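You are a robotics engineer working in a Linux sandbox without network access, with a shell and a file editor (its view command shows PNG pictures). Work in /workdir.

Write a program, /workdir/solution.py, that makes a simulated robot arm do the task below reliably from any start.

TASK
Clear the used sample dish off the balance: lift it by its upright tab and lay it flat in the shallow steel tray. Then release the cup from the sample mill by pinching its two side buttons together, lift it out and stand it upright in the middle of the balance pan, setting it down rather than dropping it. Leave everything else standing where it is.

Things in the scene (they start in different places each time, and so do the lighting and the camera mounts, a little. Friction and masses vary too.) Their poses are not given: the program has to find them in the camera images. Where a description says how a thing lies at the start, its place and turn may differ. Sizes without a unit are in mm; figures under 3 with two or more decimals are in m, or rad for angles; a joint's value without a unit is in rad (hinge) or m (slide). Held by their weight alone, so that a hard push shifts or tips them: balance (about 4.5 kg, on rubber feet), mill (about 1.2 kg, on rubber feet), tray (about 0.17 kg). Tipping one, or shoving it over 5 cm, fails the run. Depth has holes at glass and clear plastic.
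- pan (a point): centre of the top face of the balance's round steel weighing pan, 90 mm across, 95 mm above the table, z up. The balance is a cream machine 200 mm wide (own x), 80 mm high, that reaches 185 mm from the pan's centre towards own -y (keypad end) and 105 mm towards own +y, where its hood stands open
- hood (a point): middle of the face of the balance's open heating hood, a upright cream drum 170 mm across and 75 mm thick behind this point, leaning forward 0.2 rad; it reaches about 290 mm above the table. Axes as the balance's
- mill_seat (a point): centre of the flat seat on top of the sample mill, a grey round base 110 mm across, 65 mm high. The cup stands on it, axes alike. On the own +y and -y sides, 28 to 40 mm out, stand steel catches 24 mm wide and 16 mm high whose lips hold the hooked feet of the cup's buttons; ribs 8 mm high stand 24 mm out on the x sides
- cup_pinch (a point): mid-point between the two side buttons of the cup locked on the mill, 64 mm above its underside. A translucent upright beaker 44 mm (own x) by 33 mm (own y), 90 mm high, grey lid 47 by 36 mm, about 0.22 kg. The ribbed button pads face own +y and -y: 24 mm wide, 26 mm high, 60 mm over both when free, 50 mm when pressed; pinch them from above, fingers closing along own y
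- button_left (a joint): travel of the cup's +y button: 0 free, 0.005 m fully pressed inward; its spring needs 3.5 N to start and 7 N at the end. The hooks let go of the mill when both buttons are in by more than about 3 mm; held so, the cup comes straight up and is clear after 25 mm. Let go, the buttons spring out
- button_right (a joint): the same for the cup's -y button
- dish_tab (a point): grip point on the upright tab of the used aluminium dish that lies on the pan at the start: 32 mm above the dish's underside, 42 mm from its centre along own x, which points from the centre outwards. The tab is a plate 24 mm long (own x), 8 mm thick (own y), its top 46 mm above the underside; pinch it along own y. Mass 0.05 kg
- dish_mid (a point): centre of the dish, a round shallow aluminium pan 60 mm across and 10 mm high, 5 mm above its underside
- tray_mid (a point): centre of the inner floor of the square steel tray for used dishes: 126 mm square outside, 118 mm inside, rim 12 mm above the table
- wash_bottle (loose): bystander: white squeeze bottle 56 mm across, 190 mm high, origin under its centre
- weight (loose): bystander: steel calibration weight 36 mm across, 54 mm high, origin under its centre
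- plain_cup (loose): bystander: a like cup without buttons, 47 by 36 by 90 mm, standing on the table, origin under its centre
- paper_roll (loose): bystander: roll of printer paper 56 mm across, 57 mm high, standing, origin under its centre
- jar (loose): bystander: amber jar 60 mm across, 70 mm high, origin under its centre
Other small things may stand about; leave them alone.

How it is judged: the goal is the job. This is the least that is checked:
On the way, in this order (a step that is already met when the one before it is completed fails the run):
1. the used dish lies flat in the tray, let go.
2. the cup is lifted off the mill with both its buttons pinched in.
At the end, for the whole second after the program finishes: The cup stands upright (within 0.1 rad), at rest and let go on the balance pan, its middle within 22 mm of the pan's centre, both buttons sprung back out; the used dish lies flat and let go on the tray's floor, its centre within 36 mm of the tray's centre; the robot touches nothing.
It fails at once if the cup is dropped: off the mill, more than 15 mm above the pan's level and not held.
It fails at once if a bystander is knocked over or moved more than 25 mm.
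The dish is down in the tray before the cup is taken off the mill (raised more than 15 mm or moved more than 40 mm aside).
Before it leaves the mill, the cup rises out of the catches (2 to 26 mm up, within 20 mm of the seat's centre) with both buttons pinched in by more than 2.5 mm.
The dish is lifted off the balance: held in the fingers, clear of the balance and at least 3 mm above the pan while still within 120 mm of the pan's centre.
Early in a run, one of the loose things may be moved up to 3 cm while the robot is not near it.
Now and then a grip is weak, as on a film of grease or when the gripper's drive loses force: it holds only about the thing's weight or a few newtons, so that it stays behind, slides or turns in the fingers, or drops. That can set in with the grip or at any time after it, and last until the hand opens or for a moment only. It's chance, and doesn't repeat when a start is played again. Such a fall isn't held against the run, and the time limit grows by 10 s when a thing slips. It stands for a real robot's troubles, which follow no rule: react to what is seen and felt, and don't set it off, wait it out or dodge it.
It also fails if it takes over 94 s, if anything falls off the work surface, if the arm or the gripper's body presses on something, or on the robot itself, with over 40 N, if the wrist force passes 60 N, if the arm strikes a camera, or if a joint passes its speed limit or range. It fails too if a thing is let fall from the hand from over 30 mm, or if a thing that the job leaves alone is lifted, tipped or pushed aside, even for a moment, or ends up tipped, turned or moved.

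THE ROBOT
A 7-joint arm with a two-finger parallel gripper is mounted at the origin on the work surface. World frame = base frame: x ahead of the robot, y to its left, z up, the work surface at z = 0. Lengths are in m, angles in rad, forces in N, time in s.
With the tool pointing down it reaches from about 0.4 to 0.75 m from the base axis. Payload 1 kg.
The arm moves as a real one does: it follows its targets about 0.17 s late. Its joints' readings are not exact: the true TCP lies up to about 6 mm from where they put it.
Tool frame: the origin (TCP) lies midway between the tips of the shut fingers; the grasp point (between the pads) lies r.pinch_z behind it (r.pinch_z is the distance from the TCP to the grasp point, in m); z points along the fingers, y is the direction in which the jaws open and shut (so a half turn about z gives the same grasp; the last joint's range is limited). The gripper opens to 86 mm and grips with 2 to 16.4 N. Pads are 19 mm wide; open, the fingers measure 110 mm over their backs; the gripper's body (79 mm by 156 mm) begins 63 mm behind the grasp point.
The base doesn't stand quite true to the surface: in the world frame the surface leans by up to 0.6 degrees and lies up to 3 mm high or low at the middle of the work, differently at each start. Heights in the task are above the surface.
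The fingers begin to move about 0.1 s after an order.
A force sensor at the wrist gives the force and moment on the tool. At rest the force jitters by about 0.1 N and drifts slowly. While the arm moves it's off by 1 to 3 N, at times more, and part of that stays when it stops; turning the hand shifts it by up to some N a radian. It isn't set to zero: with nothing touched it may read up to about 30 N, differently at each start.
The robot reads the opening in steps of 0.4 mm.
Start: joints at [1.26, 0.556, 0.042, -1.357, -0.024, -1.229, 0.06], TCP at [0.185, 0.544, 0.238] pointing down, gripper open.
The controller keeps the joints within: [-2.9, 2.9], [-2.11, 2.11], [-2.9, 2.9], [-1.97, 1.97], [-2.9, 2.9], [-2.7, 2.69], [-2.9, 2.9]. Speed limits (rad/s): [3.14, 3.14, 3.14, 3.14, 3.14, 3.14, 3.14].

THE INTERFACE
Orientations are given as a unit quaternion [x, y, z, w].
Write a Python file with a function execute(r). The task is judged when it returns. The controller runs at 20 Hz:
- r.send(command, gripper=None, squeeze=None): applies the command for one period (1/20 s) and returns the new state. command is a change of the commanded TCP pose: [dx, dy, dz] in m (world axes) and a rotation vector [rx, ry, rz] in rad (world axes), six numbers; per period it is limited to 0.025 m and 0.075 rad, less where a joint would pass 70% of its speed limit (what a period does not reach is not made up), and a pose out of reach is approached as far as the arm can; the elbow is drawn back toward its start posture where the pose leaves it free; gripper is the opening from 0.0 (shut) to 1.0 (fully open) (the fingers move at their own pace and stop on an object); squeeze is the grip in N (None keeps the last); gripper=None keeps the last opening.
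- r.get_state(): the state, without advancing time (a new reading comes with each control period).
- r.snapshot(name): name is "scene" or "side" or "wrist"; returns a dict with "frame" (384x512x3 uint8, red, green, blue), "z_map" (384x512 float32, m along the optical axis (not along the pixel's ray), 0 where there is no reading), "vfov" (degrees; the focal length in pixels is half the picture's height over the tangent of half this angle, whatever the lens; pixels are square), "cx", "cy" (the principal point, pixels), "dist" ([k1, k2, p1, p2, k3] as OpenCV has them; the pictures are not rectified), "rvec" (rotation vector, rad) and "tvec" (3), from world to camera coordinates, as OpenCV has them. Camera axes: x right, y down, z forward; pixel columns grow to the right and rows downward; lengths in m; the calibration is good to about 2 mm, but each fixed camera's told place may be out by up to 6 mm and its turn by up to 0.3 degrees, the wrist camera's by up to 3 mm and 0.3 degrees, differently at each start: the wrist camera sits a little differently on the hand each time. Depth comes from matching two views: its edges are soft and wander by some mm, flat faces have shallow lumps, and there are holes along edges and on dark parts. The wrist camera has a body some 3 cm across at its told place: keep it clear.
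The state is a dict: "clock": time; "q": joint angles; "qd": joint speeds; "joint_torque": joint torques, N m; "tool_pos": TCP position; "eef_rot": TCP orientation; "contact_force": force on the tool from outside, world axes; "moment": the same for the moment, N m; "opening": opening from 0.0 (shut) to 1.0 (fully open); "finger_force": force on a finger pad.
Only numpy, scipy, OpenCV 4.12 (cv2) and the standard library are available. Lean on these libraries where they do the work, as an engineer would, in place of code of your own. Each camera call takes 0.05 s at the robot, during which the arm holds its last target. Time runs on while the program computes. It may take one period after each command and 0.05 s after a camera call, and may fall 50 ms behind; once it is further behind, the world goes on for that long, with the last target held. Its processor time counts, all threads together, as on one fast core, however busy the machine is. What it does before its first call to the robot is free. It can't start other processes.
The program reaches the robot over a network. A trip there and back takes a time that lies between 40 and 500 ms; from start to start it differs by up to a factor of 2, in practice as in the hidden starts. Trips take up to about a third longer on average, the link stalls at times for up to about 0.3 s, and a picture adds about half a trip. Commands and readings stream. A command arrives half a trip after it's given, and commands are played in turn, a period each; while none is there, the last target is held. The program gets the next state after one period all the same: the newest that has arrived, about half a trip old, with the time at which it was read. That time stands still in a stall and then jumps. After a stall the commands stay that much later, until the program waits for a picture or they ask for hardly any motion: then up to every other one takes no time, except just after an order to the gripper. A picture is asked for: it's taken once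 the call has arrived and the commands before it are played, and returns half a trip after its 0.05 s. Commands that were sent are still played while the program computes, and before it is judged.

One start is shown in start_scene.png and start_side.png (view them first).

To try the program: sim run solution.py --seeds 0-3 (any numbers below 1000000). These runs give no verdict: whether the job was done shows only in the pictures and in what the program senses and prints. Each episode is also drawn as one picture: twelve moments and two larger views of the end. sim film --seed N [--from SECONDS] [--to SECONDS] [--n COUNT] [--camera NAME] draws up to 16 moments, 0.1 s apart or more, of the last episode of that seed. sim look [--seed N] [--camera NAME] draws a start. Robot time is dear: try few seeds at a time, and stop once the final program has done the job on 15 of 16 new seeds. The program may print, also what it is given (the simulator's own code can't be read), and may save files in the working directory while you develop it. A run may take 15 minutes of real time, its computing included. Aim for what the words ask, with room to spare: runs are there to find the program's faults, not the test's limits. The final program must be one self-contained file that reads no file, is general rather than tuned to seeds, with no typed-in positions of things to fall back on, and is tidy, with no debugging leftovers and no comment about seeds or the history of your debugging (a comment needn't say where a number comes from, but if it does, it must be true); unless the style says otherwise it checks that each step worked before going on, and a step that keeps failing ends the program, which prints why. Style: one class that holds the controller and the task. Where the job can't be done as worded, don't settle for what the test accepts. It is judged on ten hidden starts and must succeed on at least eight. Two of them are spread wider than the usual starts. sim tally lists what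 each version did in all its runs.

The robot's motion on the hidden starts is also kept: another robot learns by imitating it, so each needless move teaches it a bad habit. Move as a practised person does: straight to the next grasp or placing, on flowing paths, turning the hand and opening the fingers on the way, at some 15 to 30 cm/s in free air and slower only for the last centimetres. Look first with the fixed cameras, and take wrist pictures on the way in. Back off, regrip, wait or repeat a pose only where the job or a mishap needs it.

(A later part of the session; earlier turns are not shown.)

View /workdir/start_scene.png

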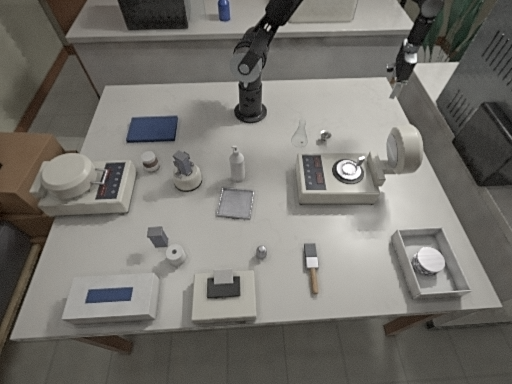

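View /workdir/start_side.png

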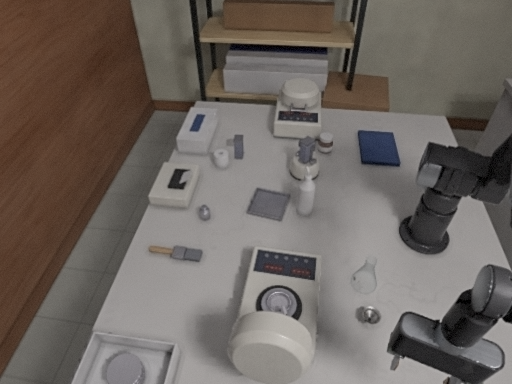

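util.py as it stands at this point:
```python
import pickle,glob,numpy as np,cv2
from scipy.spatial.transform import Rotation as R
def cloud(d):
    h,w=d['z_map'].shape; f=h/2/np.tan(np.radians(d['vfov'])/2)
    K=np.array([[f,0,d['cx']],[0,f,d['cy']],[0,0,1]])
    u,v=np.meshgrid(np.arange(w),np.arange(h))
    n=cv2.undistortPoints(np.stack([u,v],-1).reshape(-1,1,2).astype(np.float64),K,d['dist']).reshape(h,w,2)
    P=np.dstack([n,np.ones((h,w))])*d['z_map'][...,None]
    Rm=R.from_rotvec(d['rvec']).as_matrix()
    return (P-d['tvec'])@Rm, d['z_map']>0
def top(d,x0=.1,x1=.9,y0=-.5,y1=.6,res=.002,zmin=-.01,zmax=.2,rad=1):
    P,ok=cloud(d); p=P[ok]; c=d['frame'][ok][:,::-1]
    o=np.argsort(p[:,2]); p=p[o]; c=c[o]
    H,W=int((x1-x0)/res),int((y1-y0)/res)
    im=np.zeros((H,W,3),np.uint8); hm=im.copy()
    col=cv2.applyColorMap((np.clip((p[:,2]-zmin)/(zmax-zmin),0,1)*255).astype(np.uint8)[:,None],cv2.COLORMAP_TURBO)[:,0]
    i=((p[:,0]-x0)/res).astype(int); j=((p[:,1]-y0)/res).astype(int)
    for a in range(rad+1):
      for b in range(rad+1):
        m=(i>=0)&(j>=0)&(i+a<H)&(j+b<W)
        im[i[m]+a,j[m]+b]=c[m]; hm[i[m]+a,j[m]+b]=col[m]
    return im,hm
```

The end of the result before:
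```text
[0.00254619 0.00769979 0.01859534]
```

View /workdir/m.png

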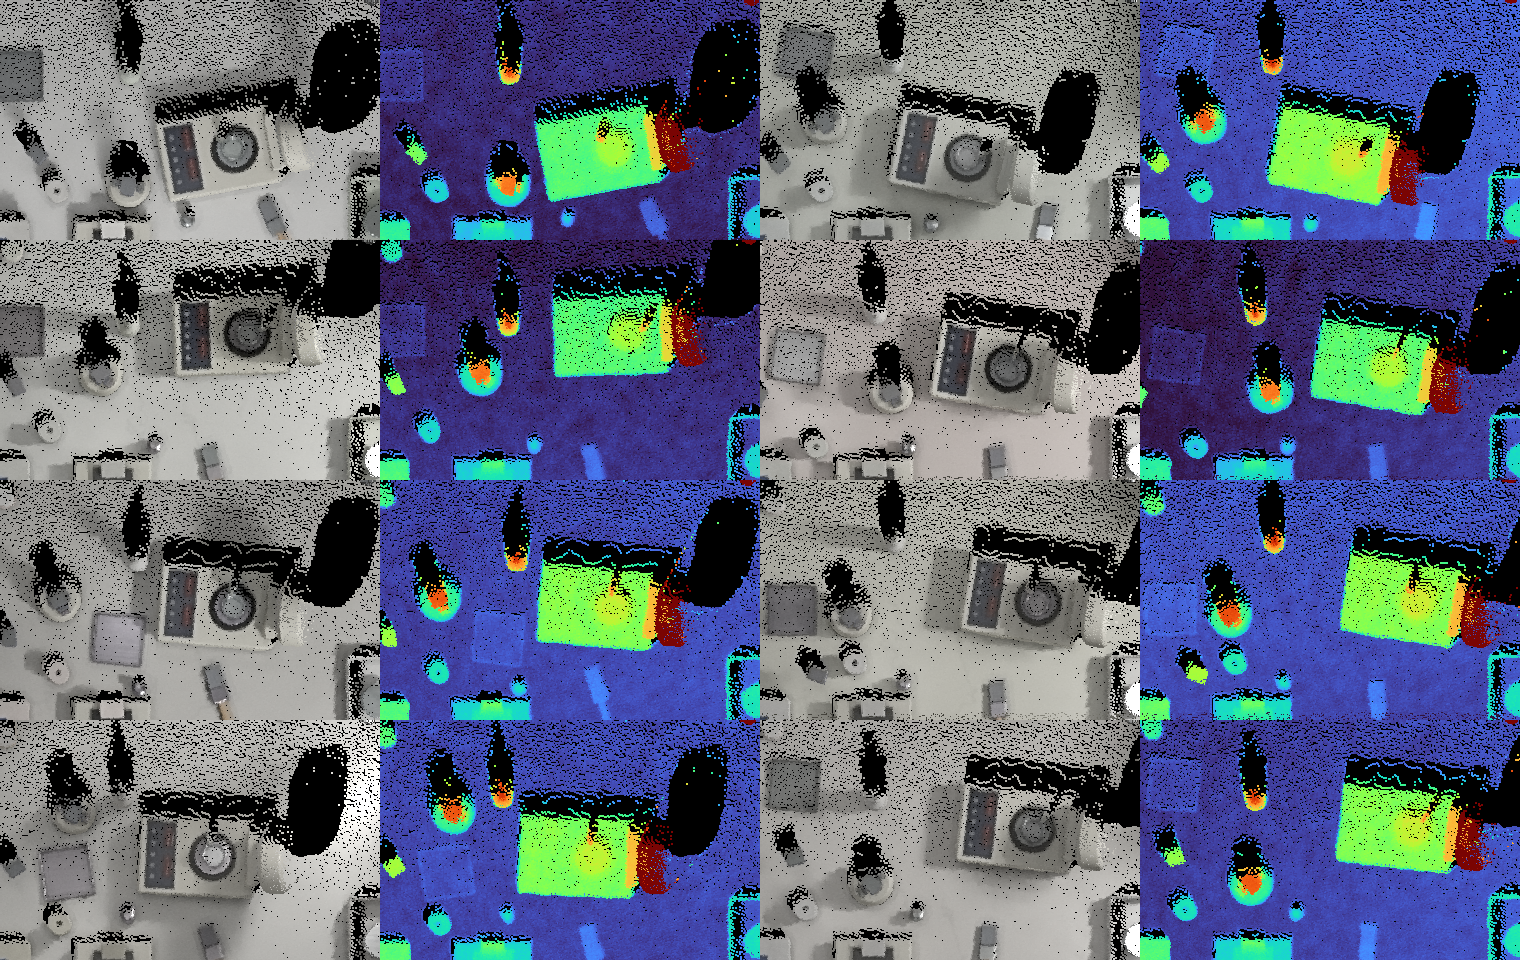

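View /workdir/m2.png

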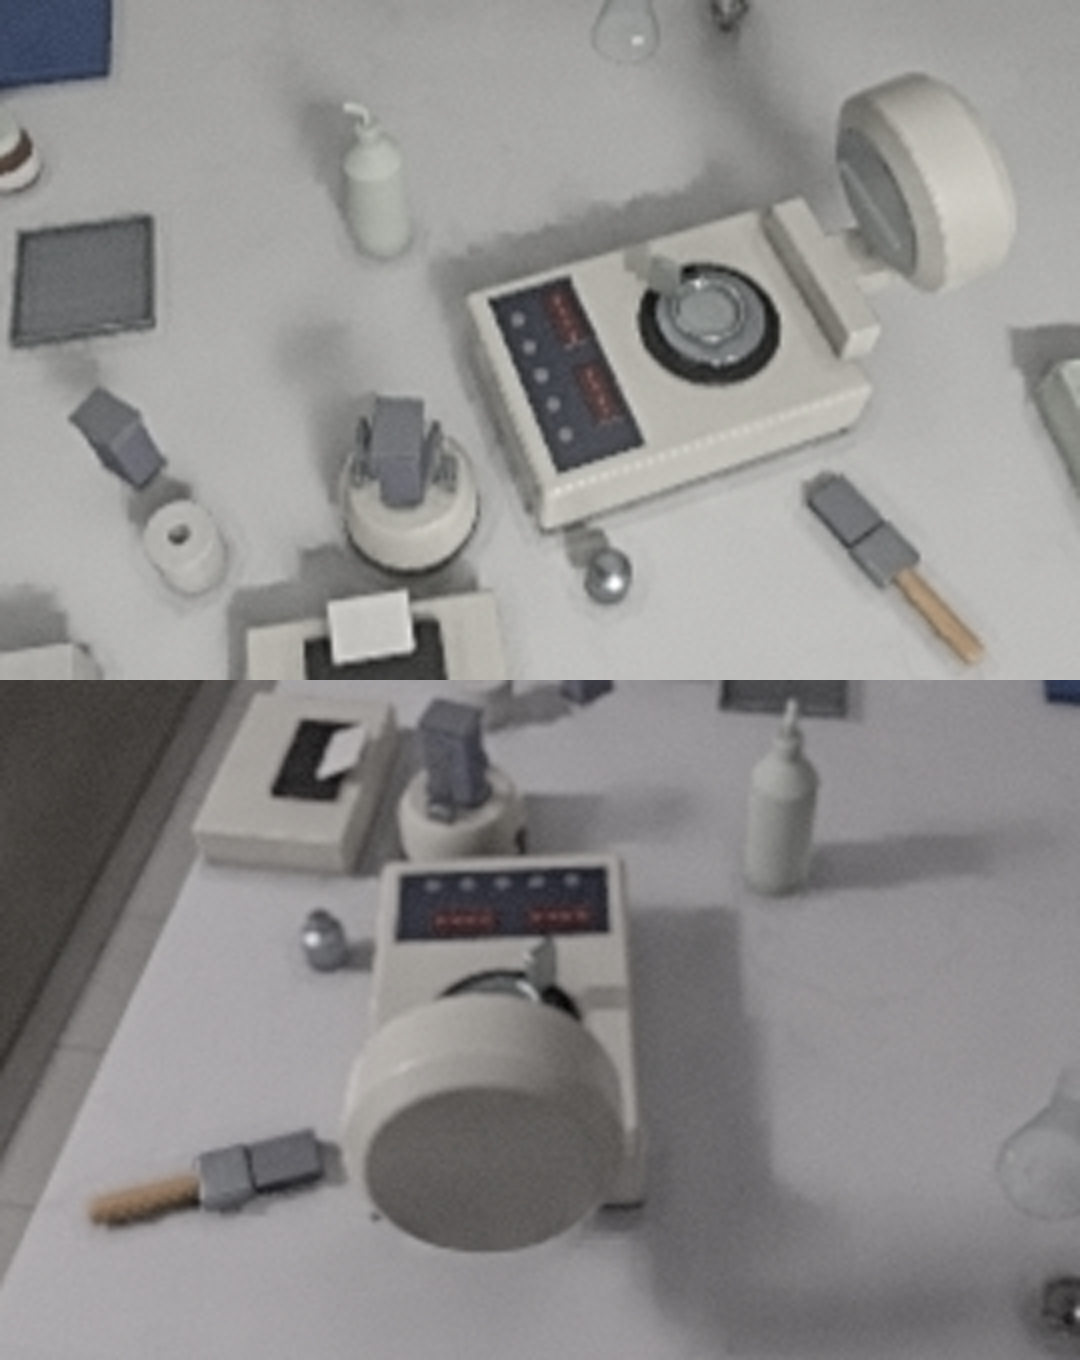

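```bash
cd /workdir; cat > v2.py <<'E'
from util import *
from scipy import ndimage as ni
fs=sorted(glob.glob('data/p_*'))
def plane(P):
    p=P[(np.abs(P[:,2])<.025)&(P[:,0]>.2)&(P[:,0]<.85)&(np.abs(P[:,1])<.55)]
    A=np.c_[p[:,:2],np.ones(len(p))];m=np.ones(len(p),bool)
    for t in(.012,.006,.004,.004):
        c=np.linalg.lstsq(A[m],p[m,2],rcond=None)[0];m=np.abs(A@c-p[:,2])<t
    return c,np.std((A@c-p[:,2])[m])
img=np.zeros((900,1500,3),np.uint8)
for f in fs:
    D=pickle.load(open(f,'rb'))
    Q={}
    for n in['scene','side']:
        P,ok=cloud(D[n][0]);P=P[ok];c,s=plane(P);print(n,np.round(c,4),'mid',round(c@[.55,0,1],4),round(s,4),end=' ')
        P[:,2]-=P[:,:2]@c[:2]+c[2];Q[n]=P
    P=Q['scene'];p=P[(abs(P[:,2]-.08)<.008)&(P[:,1]>-.2)&(P[:,0]>.2)]
    g=np.zeros((250,400),np.uint8);ij=((p[:,:2]-[0,-.5])/.004).astype(int);m=(ij[:,0]<250)&(ij[:,1]<400);ij=ij[m];p=p[m];g[ij[:,0],ij[:,1]]=1
    L,n=ni.label(ni.binary_opening(ni.binary_closing(g)));k=np.argmax(np.bincount(L.ravel())[1:])+1
    q=p[L[ij[:,0],ij[:,1]]==k];(cx,cy),(w,h),a=cv2.minAreaRect(q[:,:2].astype(np.float32))
    a=np.radians((a+45)%90-45);Rz=R.from_euler('z',a).as_matrix();l=(q-[cx,cy,0])@Rz
    o=np.array([cx,cy,0])+Rz@[l[:,0].max()-.1,l[:,1].min()+.185,0]
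    print(np.round([*o[:2],a,w,h,np.median(q[:,2])],3))
    for n,col in(('scene',(0,255,0)),('side',(0,128,255))):
        l=(Q[n]-o)@Rz;l=l[(abs(l[:,0])<.11)&(abs(l[:,1])<.3)&(l[:,2]<.35)&(l[:,2]>-.01)]
        img[(800-l[:,2]*2000).astype(int),(700+l[:,1]*2000).astype(int)]=col
for k in range(-6,7):cv2.line(img,(700+k*100,0),(700+k*100,900),(90,90,90));cv2.putText(img,str(k*50),(700+k*100,880),0,.5,(255,255,255))
for k in range(8):cv2.line(img,(0,800-k*100),(1500,800-k*100),(90,90,90))
cv2.imwrite('m.png',img)
E
python3 v2.py
```

View /workdir/m.png

```text
scene [-0.0082  0.0026  0.0015] mid -0.003 0.0018 side [-0.0114 -0.0009  0.0016] mid -0.0047 0.0019 [0.621 0.185 0.181 0.2   0.286 0.081]
scene [-0.0052  0.0091  0.0108] mid 0.0079 0.0018 side [-0.0046  0.009  -0.0006] mid -0.0032 0.0019 [ 0.644  0.118 -0.203  0.288  0.201  0.081]
scene [ 0.0109  0.0012 -0.009 ] mid -0.003 0.0018 side [ 0.0108 -0.0019 -0.0032] mid 0.0027 0.0019 [0.483 0.218 0.032 0.198 0.283 0.081]
scene [ 0.0017  0.0123 -0.0046] mid -0.0036 0.0018 side [ 0.0073  0.01   -0.0098] mid -0.0058 0.0019 [ 0.574  0.222 -0.18   0.285  0.202  0.081]
scene [-0.0032  0.0069  0.0077] mid 0.0059 0.0018 side [ 0.0016  0.0122 -0.0068] mid -0.006 0.0019 [ 0.568  0.184 -0.1    0.283  0.196  0.081]
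scene [-0.0094 -0.0006  0.0132] mid 0.0081 0.0018 side [-0.0082  0.0024  0.004 ] mid -0.0005 0.0019 [ 0.556  0.293 -0.148  0.282  0.207  0.08 ]
scene [-0.0056  0.0022  0.0089] mid 0.0058 0.0018 side [-0.0023  0.0018  0.0051] mid 0.0039 0.0019 [ 0.591  0.133 -0.054  0.283  0.197  0.08 ]
scene [0.0011 0.0091 0.0037] mid 0.0043 0.0018 side [ 0.0057  0.0089 -0.0006] mid 0.0025 0.0019 [ 0.522  0.281 -0.105  0.285  0.199  0.081]
```

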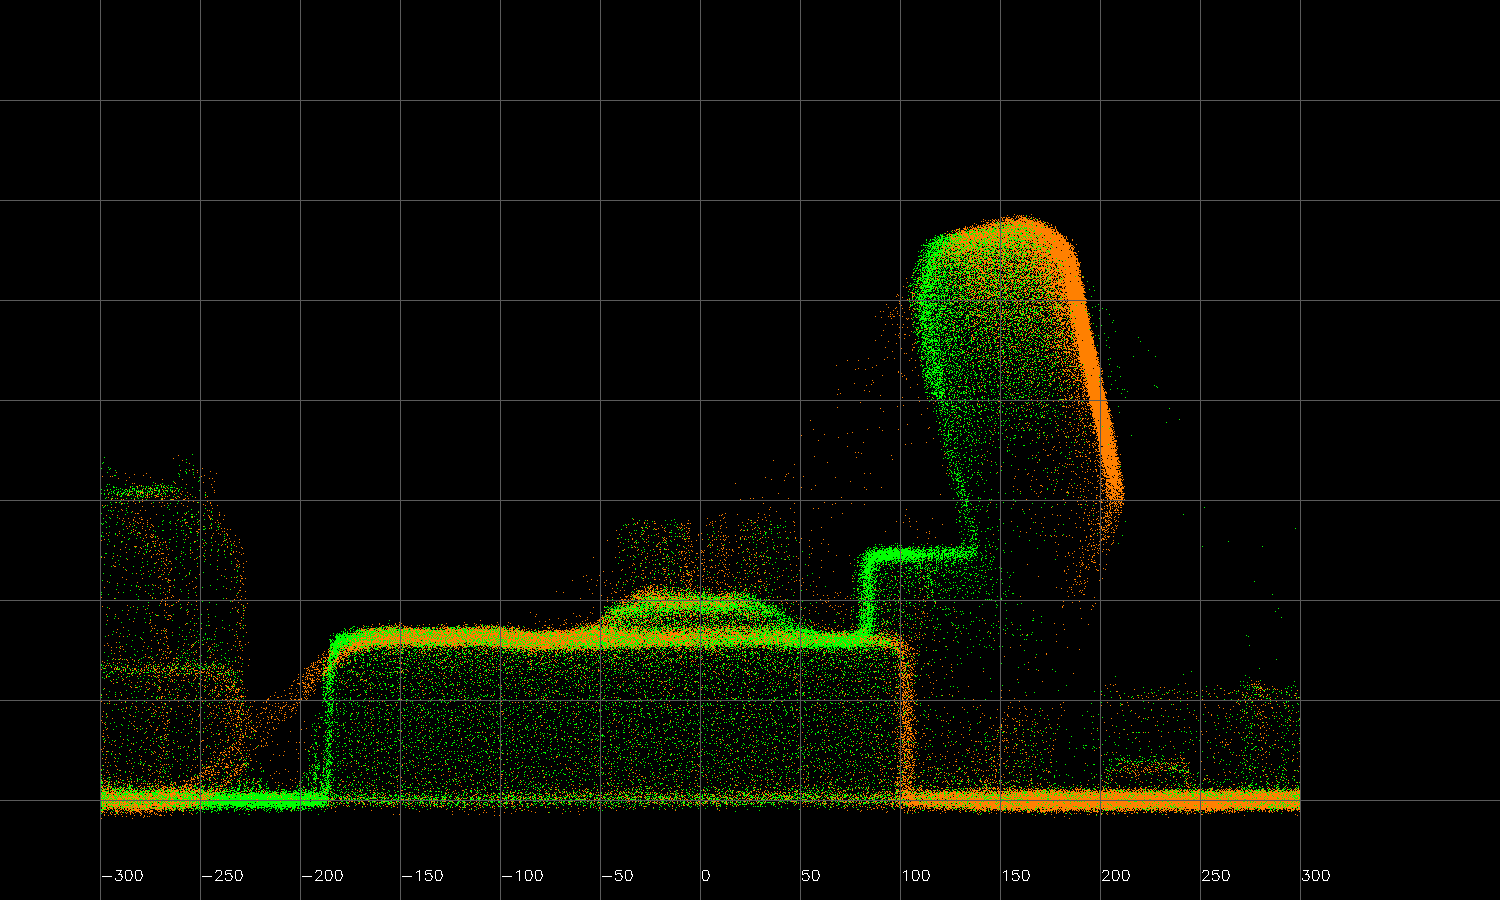

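```bash
cd /workdir; cat > v3.py <<'E'
from util import *
fs=sorted(glob.glob('data/p_*'))
img=np.zeros((900,1800,3),np.uint8)
for f in fs:
    D=pickle.load(open(f,'rb'));s=D['s'];Rt=R.from_quat(s['eef_rot']).as_matrix()
    for n,col in(('scene',(0,255,0)),('side',(0,128,255)),('wrist',(255,128,0))):
      for d in D[n]:
        P,ok=cloud(d);l=(P[ok]-s['tool_pos'])@Rt
        l=l[(abs(l[:,0])<.14)&(abs(l[:,1])<.14)&(l[:,2]<.03)&(l[:,2]>-.39)]
        img[(800+l[:,2]*2000).astype(int),(300+l[:,0]*2000).astype(int)]=col
        img[(800+l[:,2]*2000).astype(int),(900+l[:,1]*2000).astype(int)]=col
        l=l[(l[:,2]<-.07)&(l[:,2]>-.16)]
        img[(400+l[:,0]*2000).astype(int),(1500+l[:,1]*2000).astype(int)]=col
for k in range(18):cv2.line(img,(k*100,0),(k*100,900),(90,90,90));cv2.line(img,(0,k*100),(1800,k*100),(90,90,90))
cv2.imwrite('m.png',img)
E
python3 v3.py
```

View /workdir/m.png

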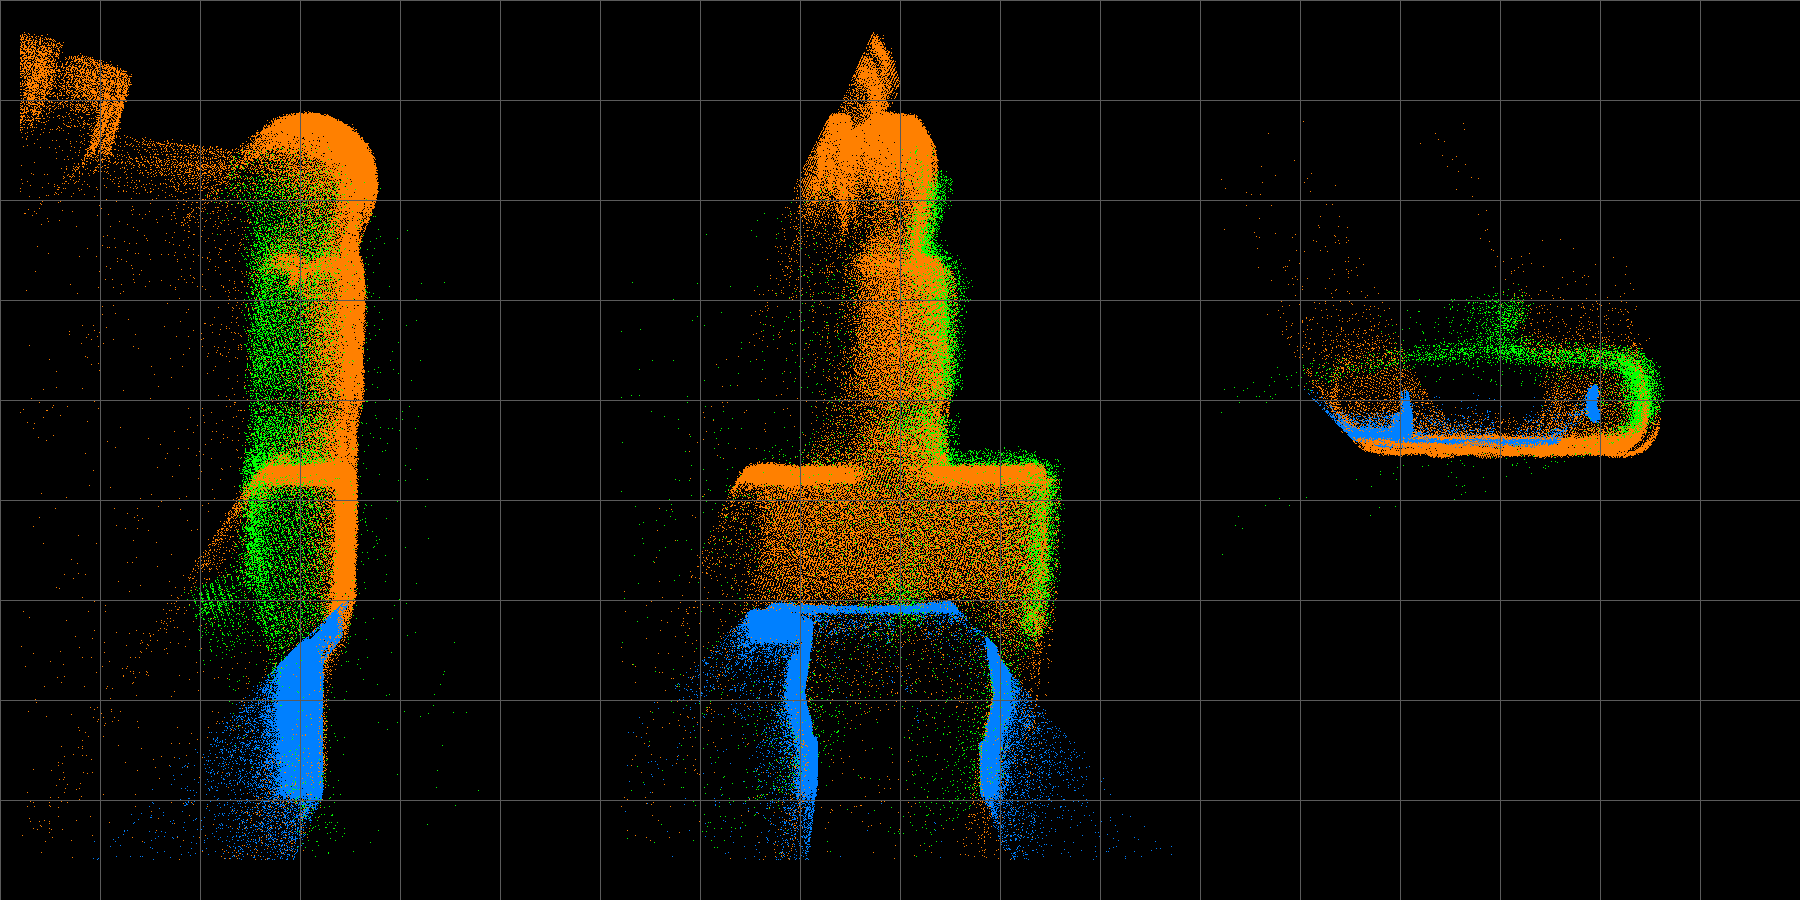

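```bash
cd /workdir; cat > v4.py <<'E'
from util import *
fs=sorted(glob.glob('data/p_*'))
def plane(P):
    p=P[(np.abs(P[:,2])<.025)&(P[:,0]>.2)&(P[:,0]<.85)&(np.abs(P[:,1])<.55)]
    A=np.c_[p[:,:2],np.ones(len(p))];m=np.ones(len(p),bool)
    for t in(.012,.006,.004,.004):
        c=np.linalg.lstsq(A[m],p[m,2],rcond=None)[0];m=np.abs(A@c-p[:,2])<t
    return c
rows=[];W=[]
for f in fs:
    D=pickle.load(open(f,'rb'));row=[]
    for n in['scene','side']:
        d=D[n][0];P,ok=cloud(d);c=plane(P[ok]);h=P[...,2]-P[...,:2]@c[:2]-c[2];h[~ok]=1
        X,Y=np.meshgrid(np.arange(.25,.8,.003),np.arange(-.5,.1,.003),indexing='ij');Z=X*c[0]+Y*c[1]+c[2]+.008
        fo=192/np.tan(np.radians(d['vfov'])/2);K=np.array([[fo,0,d['cx']],[0,fo,d['cy']],[0,0,1]])
        uv=cv2.projectPoints(np.stack([X,Y,Z],-1).reshape(-1,3),d['rvec'],d['tvec'],K,d['dist'])[0].reshape(*X.shape,2).astype(np.float32)
        row.append(cv2.remap(d['frame'][...,::-1].copy(),uv,None,1))
        row.append(cv2.applyColorMap((np.clip((cv2.remap(h.astype(np.float32),uv,None,0)+.004)/.024,0,1)*255).astype(np.uint8),cv2.COLORMAP_TURBO))
    rows.append(np.hstack(row))
    W.append(D['wrist'][0]['frame'][220:,130:,::-1])
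cv2.imwrite('m.png',np.vstack([np.hstack(rows[i:i+2]) for i in range(0,8,2)]))
z=D['wrist'][0]['z_map'][220:,130:];W[0]=cv2.applyColorMap((np.clip(z/.3,0,1)*255).astype(np.uint8),cv2.COLORMAP_TURBO)
cv2.imwrite('m2.png',cv2.resize(np.vstack([np.hstack(W[i:i+2]) for i in range(0,8,2)]),None,fx=2,fy=2))
E
python3 v4.py
```

View /workdir/m.png

View /workdir/m2.png

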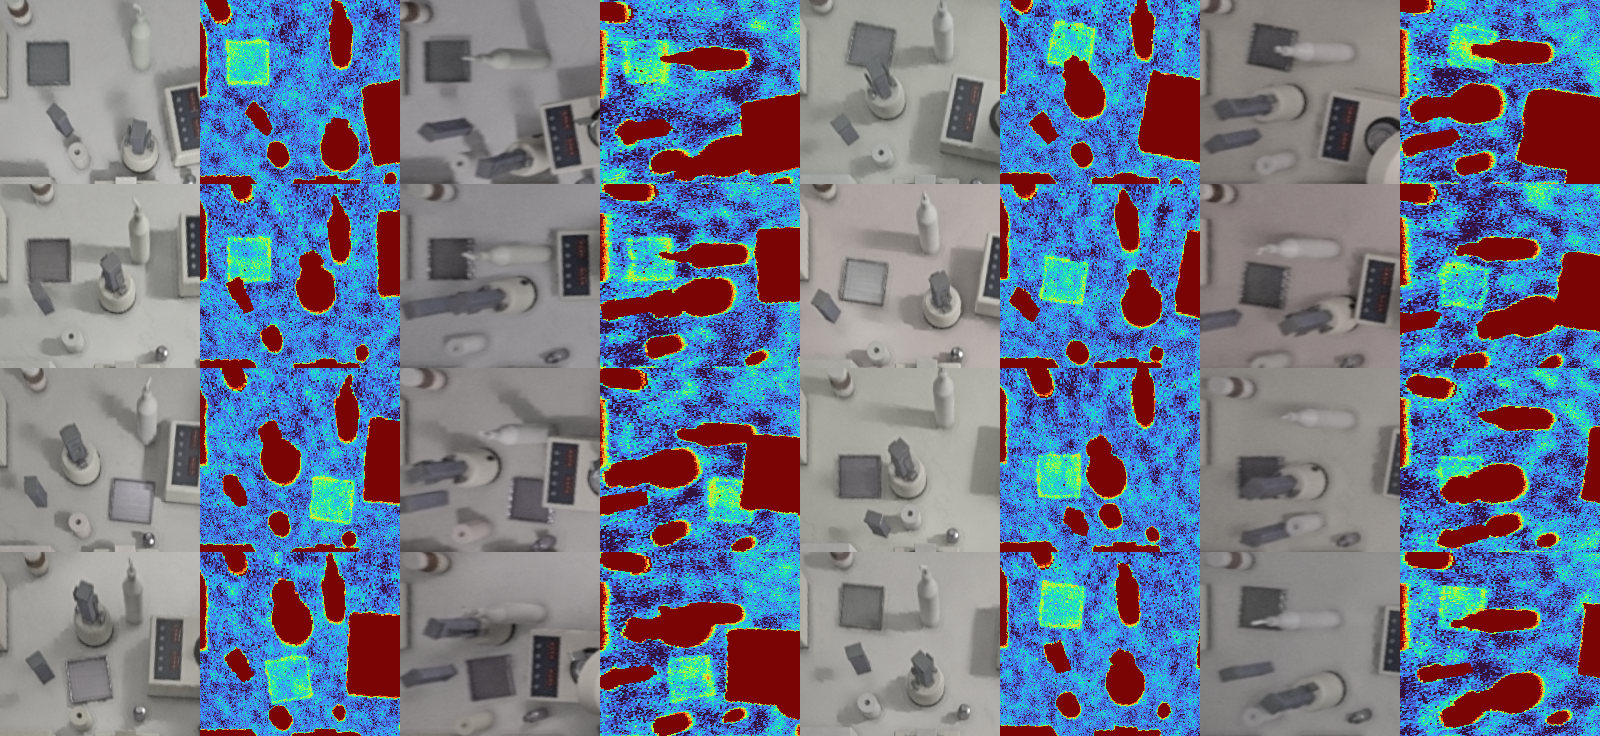

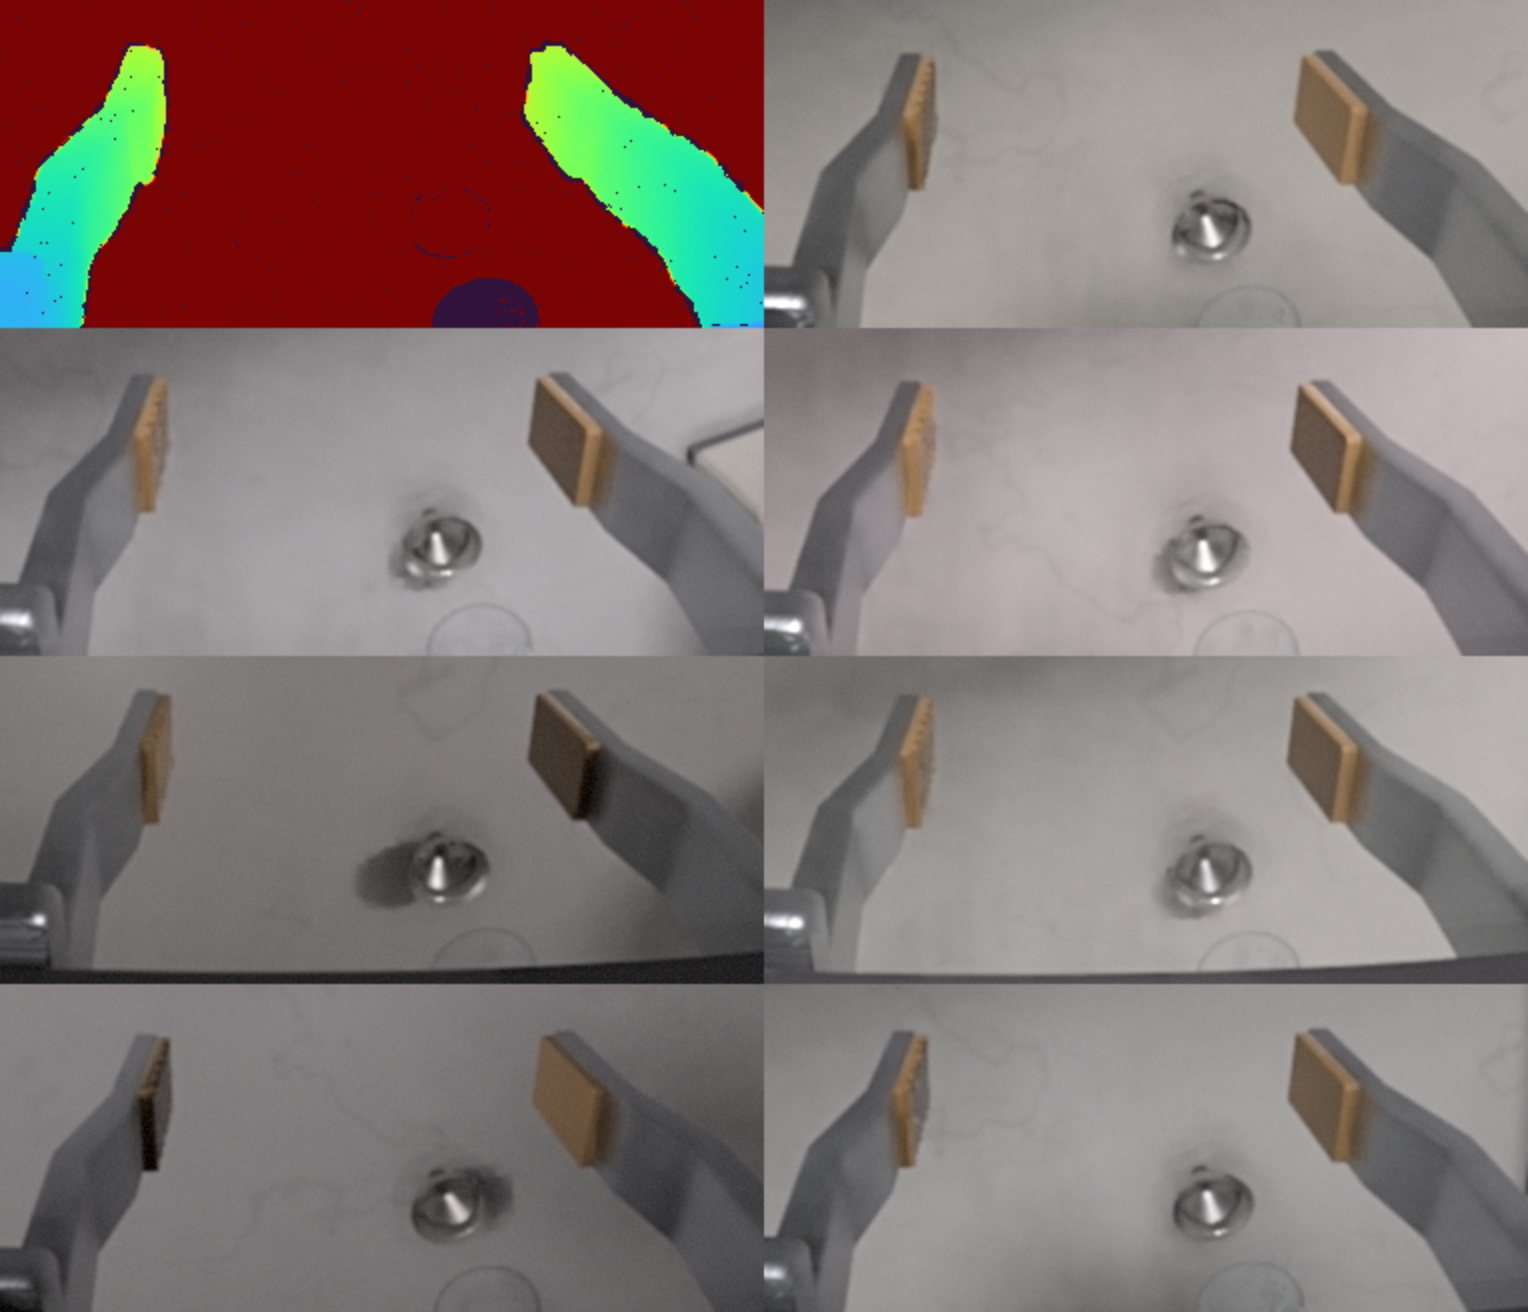

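```bash
cd /workdir; cat > v5.py <<'E'
from util import *
fs=sorted(glob.glob('data/p_*'))
img=np.zeros((1000,1800,3),np.uint8)
for k,f in enumerate(fs):
    D=pickle.load(open(f,'rb'));s=D['s'];Rt=R.from_quat(s['eef_rot']).as_matrix()
    d=D['wrist'][0]
    P,ok=cloud(d);l=(P[ok]-s['tool_pos'])@Rt
    Rm=R.from_rotvec(d['rvec']).as_matrix();c=-Rm.T@d['tvec'];print(np.round(Rt.T@(c-s['tool_pos'])*1000,2),end=' ')
    l=l[(abs(l[:,0])<.03)&(abs(l[:,1])<.07)&(l[:,2]<.008)&(l[:,2]>-.06)]*1000
    for sg in(-1,1):
        q=l[(l[:,1]*sg>0)&(l[:,2]>-22)&(l[:,2]<-5)&(abs(l[:,0])<13)]
        inner=q[abs(q[:,0])<5]
        front=q[q[:,0]>np.percentile(q[:,0],60)]
        t=l[(l[:,1]*sg>0)&(l[:,0]>3)&(l[:,0]<13)]
        print(np.round([np.median(inner[:,1]),np.median(front[:,0]),np.median(front[:,1]),np.percentile(t[:,2],99)],2),end=' ')
    print()
    if k<2:
        col=[(0,255,0),(0,128,255)][k]
        img[(800+l[:,2]*10).astype(int),(700+l[:,1]*10).astype(int)]=col
        img[(800+l[:,2]*10).astype(int),(1500+l[:,0]*10).astype(int).clip(0,1799)]=col
        q=l[(l[:,2]>-22)&(l[:,2]<-5)]
        img[(100+q[:,0]*10).astype(int).clip(0,999),(700+q[:,1]*10).astype(int)]=col
for k in range(18):cv2.line(img,(k*100,0),(k*100,1000),(70,70,70));cv2.line(img,(0,k*100),(1800,k*100),(70,70,70))
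cv2.imwrite('m.png',img)
E
python3 v5.py
```

View /workdir/m.png

```text
[  71.89  -21.76 -144.99] [-44.7    7.06 -49.12  -3.18] [40.67  6.87 43.28 -2.66] 
[  71.89  -21.61 -145.  ] [-41.47   7.08 -46.05  -4.45] [43.48  6.46 46.35 -3.91] 
[  71.87  -21.6  -145.  ] [-42.2    8.55 -46.81  -3.45] [42.87  8.29 45.6  -3.23] 
[  71.88  -21.7  -145.  ] [-42.3    6.23 -46.67  -2.77] [43.15  5.41 45.79 -2.86] 
[  71.91  -21.83 -145.19] [-41.89  10.83 -46.32  -1.52] [43.22 10.07 45.93 -1.32] 
[  71.88  -21.72 -145.  ] [-42.6    8.89 -47.01   0.26] [42.82  8.64 45.38 -0.56] 
[  71.89  -21.94 -145.02] [-41.76   8.36 -46.18  -4.7 ] [42.9   8.49 45.49 -5.11] 
[  71.89  -21.77 -145.06] [-43.47   8.01 -47.99  -3.54] [41.81  7.93 44.58 -2.16]
```

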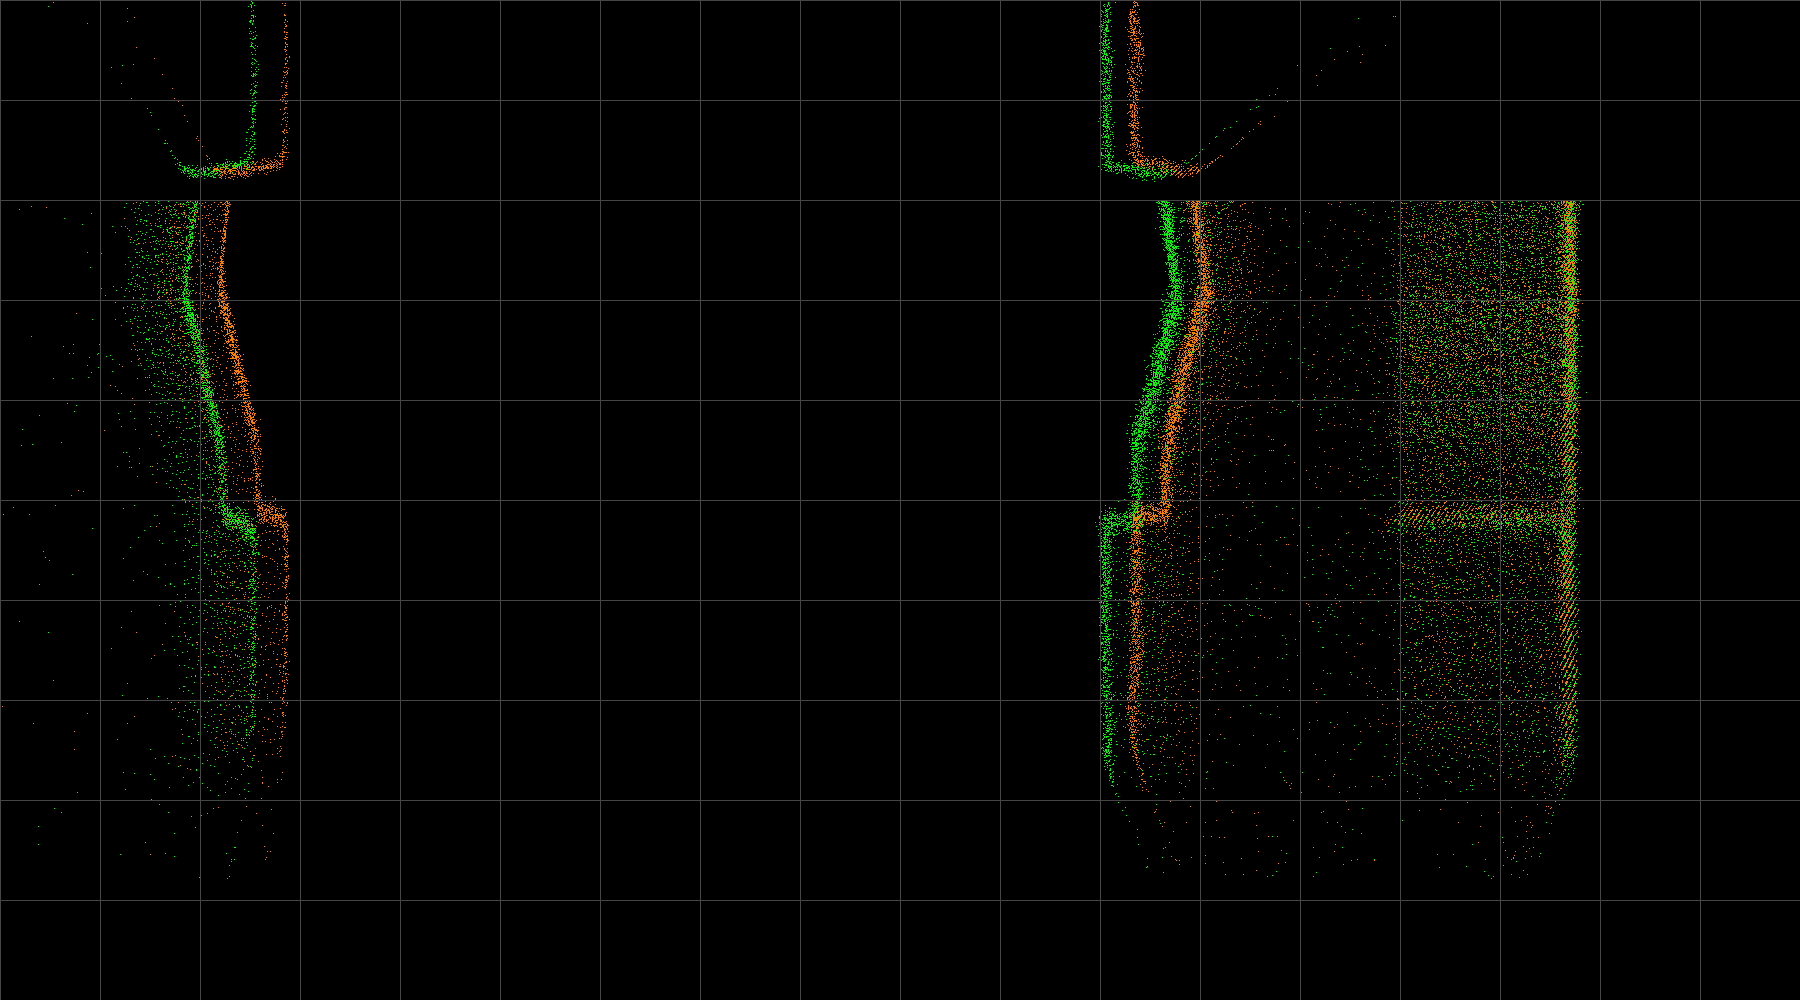

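```bash
cd /workdir; cat > rec.py <<'E'


# ---- development recorder (appended by run.sh, not part of the solution)
import pickle as _pk, time as _tm, traceback as _tb
class _Rec:
    def __init__(s, r): s.r=r; s.pinch_z=r.pinch_z; s.log=[]; s.pics=[]
    def get_state(s): return s.r.get_state()
    def send(s, c, gripper=None, squeeze=None):
        st=s.r.send(c, gripper=gripper, squeeze=squeeze); s.log.append((np.array(c),gripper,squeeze,st)); return st
    def snapshot(s, n):
        d=s.r.snapshot(n); s.pics.append((n,d,s.r.get_state(),len(s.log))); return d
_ex=execute
def execute(r):
    w=_Rec(r); s0=r.get_state()
    try: _ex(w)
    except Exception: print(_tb.format_exc())
    tag='%06d'%(abs(s0['contact_force'][0])*1e4)
    print('TAG',tag)
    w.snapshot('scene'); w.snapshot('side')
    _pk.dump(dict(log=w.log,pics=w.pics,s0=s0),open('/workdir/data/r_%s.pkl'%tag,'wb'))
E
cat > base.py <<'E'
import cv2
import numpy as np
from scipy import ndimage, optimize
from scipy.spatial.transform import Rotation
cv2.setNumThreads(1)
DT=.05
UP=np.array([0,0,1.])
def wrap(a,p=2*np.pi): return (a+p/2)%p-p/2
def Rz(a): return Rotation.from_euler('z',a).as_matrix()
class T:
    def __init__(s,r):
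        s.r=r; s.state=r.get_state(); s.rays={}
        s.tcp=np.array(s.state['tool_pos']); s.rot=Rotation.from_quat(s.state['eef_rot'])
        m=s.rot.as_matrix(); s.pose=np.r_[s.tcp-m[:,2]*r.pinch_z,np.arctan2(m[1,0],m[0,0]),0]
    def cloud(s,d):
        h,w=d['z_map'].shape; f=h/2/np.tan(np.radians(d['vfov'])/2)
        K=np.array([[f,0,d['cx']],[0,f,d['cy']],[0,0,1]])
        u,v=np.meshgrid(np.arange(w),np.arange(h))
        n=cv2.undistortPoints(np.stack([u,v],-1).reshape(-1,1,2).astype(np.float64),K,d['dist']).reshape(h,w,2)
        P=np.dstack([n,np.ones((h,w))])*d['z_map'][...,None]
        return ((P-d['tvec'])@Rotation.from_rotvec(d['rvec']).as_matrix())[d['z_map']>0]
    def step(s,pose,g=None,q=None):
        rot=Rotation.from_euler('xyz',[np.pi,pose[4],pose[3]]); tcp=pose[:3]+rot.apply(UP)*s.r.pinch_z
        s.state=s.r.send(np.r_[tcp-s.tcp,(rot*s.rot.inv()).as_rotvec()],gripper=g,squeeze=q); s.tcp,s.rot,s.pose=tcp,rot,np.array(pose)
    def go(s,p,v=.2,g=None):
        p=np.array(p,float);a=s.pose.copy();n=int(max(np.linalg.norm((p-a)[:3])/v,abs(p-a)[3:].max()/.9)*1.5/DT)+4
        for k in range(1,n+1):
            t=k/n;s.step(a+(p-a)*t*t*(3-2*t),g)
    def hold(s,n,g=None,q=None):
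        for _ in range(n):s.step(s.pose,g,q)
def execute(r):
    s=T(r);P=s.cloud(r.snapshot('scene'));r.snapshot('side');r.snapshot('wrist')
    p=P[(np.abs(P[:,2])<.025)&(P[:,0]>.2)&(P[:,0]<.85)&(np.abs(P[:,1])<.55)]
    A=np.c_[p[:,:2],np.ones(len(p))];m=np.ones(len(p),bool)
    for t in(.012,.006,.004,.004):
        c=np.linalg.lstsq(A[m],p[m,2],rcond=None)[0];m=np.abs(A@c-p[:,2])<t
    P[:,2]-=P[:,:2]@c[:2]+c[2]
    p=P[(abs(P[:,2]-.08)<.008)&(P[:,1]>-.2)&(P[:,0]>.2)]
    g=np.zeros((250,400),np.uint8);ij=((p[:,:2]-[0,-.5])/.004).astype(int);m=(ij[:,0]<250)&(ij[:,1]<400);ij=ij[m];p=p[m];g[ij[:,0],ij[:,1]]=1
    L,n=ndimage.label(ndimage.binary_opening(ndimage.binary_closing(g)));k=np.argmax(np.bincount(L.ravel())[1:])+1
    q=p[L[ij[:,0],ij[:,1]]==k];(cx,cy),(w,h),a=cv2.minAreaRect(q[:,:2].astype(np.float32))
    a=np.radians((a+45)%90-45);l=(q-[cx,cy,0])@Rz(a)
    o=np.array([cx,cy,0])+Rz(a)@[l[:,0].max()-.1,l[:,1].min()+.185,0]
    t=P[(np.linalg.norm((P-o)[:,:2],axis=1)<.06)&(P[:,2]>.118)&(P[:,2]<.145)];tab=np.median(t,0)
    yaw=np.arctan2(*(o-tab)[[1,0]]);print(o,tab,yaw,len(t))
    lid=P[(abs(P[:,2]-.155)<.005)&(P[:,1]>-.4)&(P[:,1]<.05)&(P[:,0]>.3)&(P[:,0]<.8)]
    cnt=(np.linalg.norm(lid[:,None,:2]-lid[None,:,:2],axis=2)<.02).sum(1);mill=lid[np.linalg.norm(lid-lid[cnt.argmax()],axis=1)<.035].mean(0);print(mill)
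    s.go([o[0]-.22,o[1]-.03,.26,yaw,0])
    s.go([tab[0]-.01,tab[1]-.02,.21,yaw,0],g=.45);d=r.snapshot('wrist');s.hold(15);d=r.snapshot('wrist')
    W=s.cloud(d);t=W[(np.linalg.norm((W-tab)[:,:2],axis=1)<.03)&(W[:,2]>.12)&(W[:,2]<.16)];z=np.percentile(t[:,2],90);t=t[abs(t[:,2]-z)<.002]
    (cx,cy),(w,h),b=cv2.minAreaRect(t[:,:2].astype(np.float32));b=np.radians(b+(90 if h>w else 0));y2=yaw+wrap(b-yaw,np.pi);print(cx,cy,w,h,z,y2)
    s.go([cx,cy,z-.014,y2,0],.08);s.hold(10);r.snapshot('wrist');s.hold(30,0.,16.4);r.snapshot('wrist')
    s.go([cx,cy,z+.01,y2,0],.05);s.hold(15);r.snapshot('wrist')
    s.go([cx,cy,z-.011,y2,0],.05);s.go([cx,cy,z-.018,y2,0],.008);s.hold(15);s.go([cx,cy,z-.014,y2,0],.02);s.hold(20,.45)
    s.go([cx-.02,cy-.04,.27,y2,0]);s.go([*mill[:2],.27,0,0],g=1.);s.go([*mill[:2],.21,0,0]);r.snapshot('wrist');s.hold(15);r.snapshot('wrist')
E
cat base.py rec.py > dev.py; sim run dev.py --seeds 1-2
```

```text
seed 1: ran (25.69 s)
  peaks (forces smoothed over 0.04 s; joint_speed as a share of its limit): {'wrist_N': 9.75, 'joint_speed': 0.19}
  printed:
    [0.62106789 0.18503071 0.        ] [0.59703701 0.14714007 0.13004418] 1.0055967616669792 43
    [ 0.71505975 -0.08017082  0.15441853]
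    0.5931276679039001 0.1433061808347702 0.023271694779396057 0.007559472694993019 0.14231982796674472 0.9021966856411623
    TAG 018093
seed 2: ran (24.51 s)
  peaks (forces smoothed over 0.04 s; joint_speed as a share of its limit): {'wrist_N': 11.26, 'joint_speed': 0.19}
  printed:
    [0.57366358 0.22215715 0.        ] [0.53364865 0.23610076 0.12905121] -0.3353022595884691 14
    [ 0.63072123 -0.07620293  0.15398171]
    0.5379844307899475 0.22874099016189575 0.007276352494955063 0.02343043126165867 0.1431713500787184 -0.49122685412589523
    TAG 004668
seed 1 drawn, picture: /workdir/pics/film_10_1.png
seed 2 drawn, picture: /workdir/pics/film_10_2.png
2 run
```

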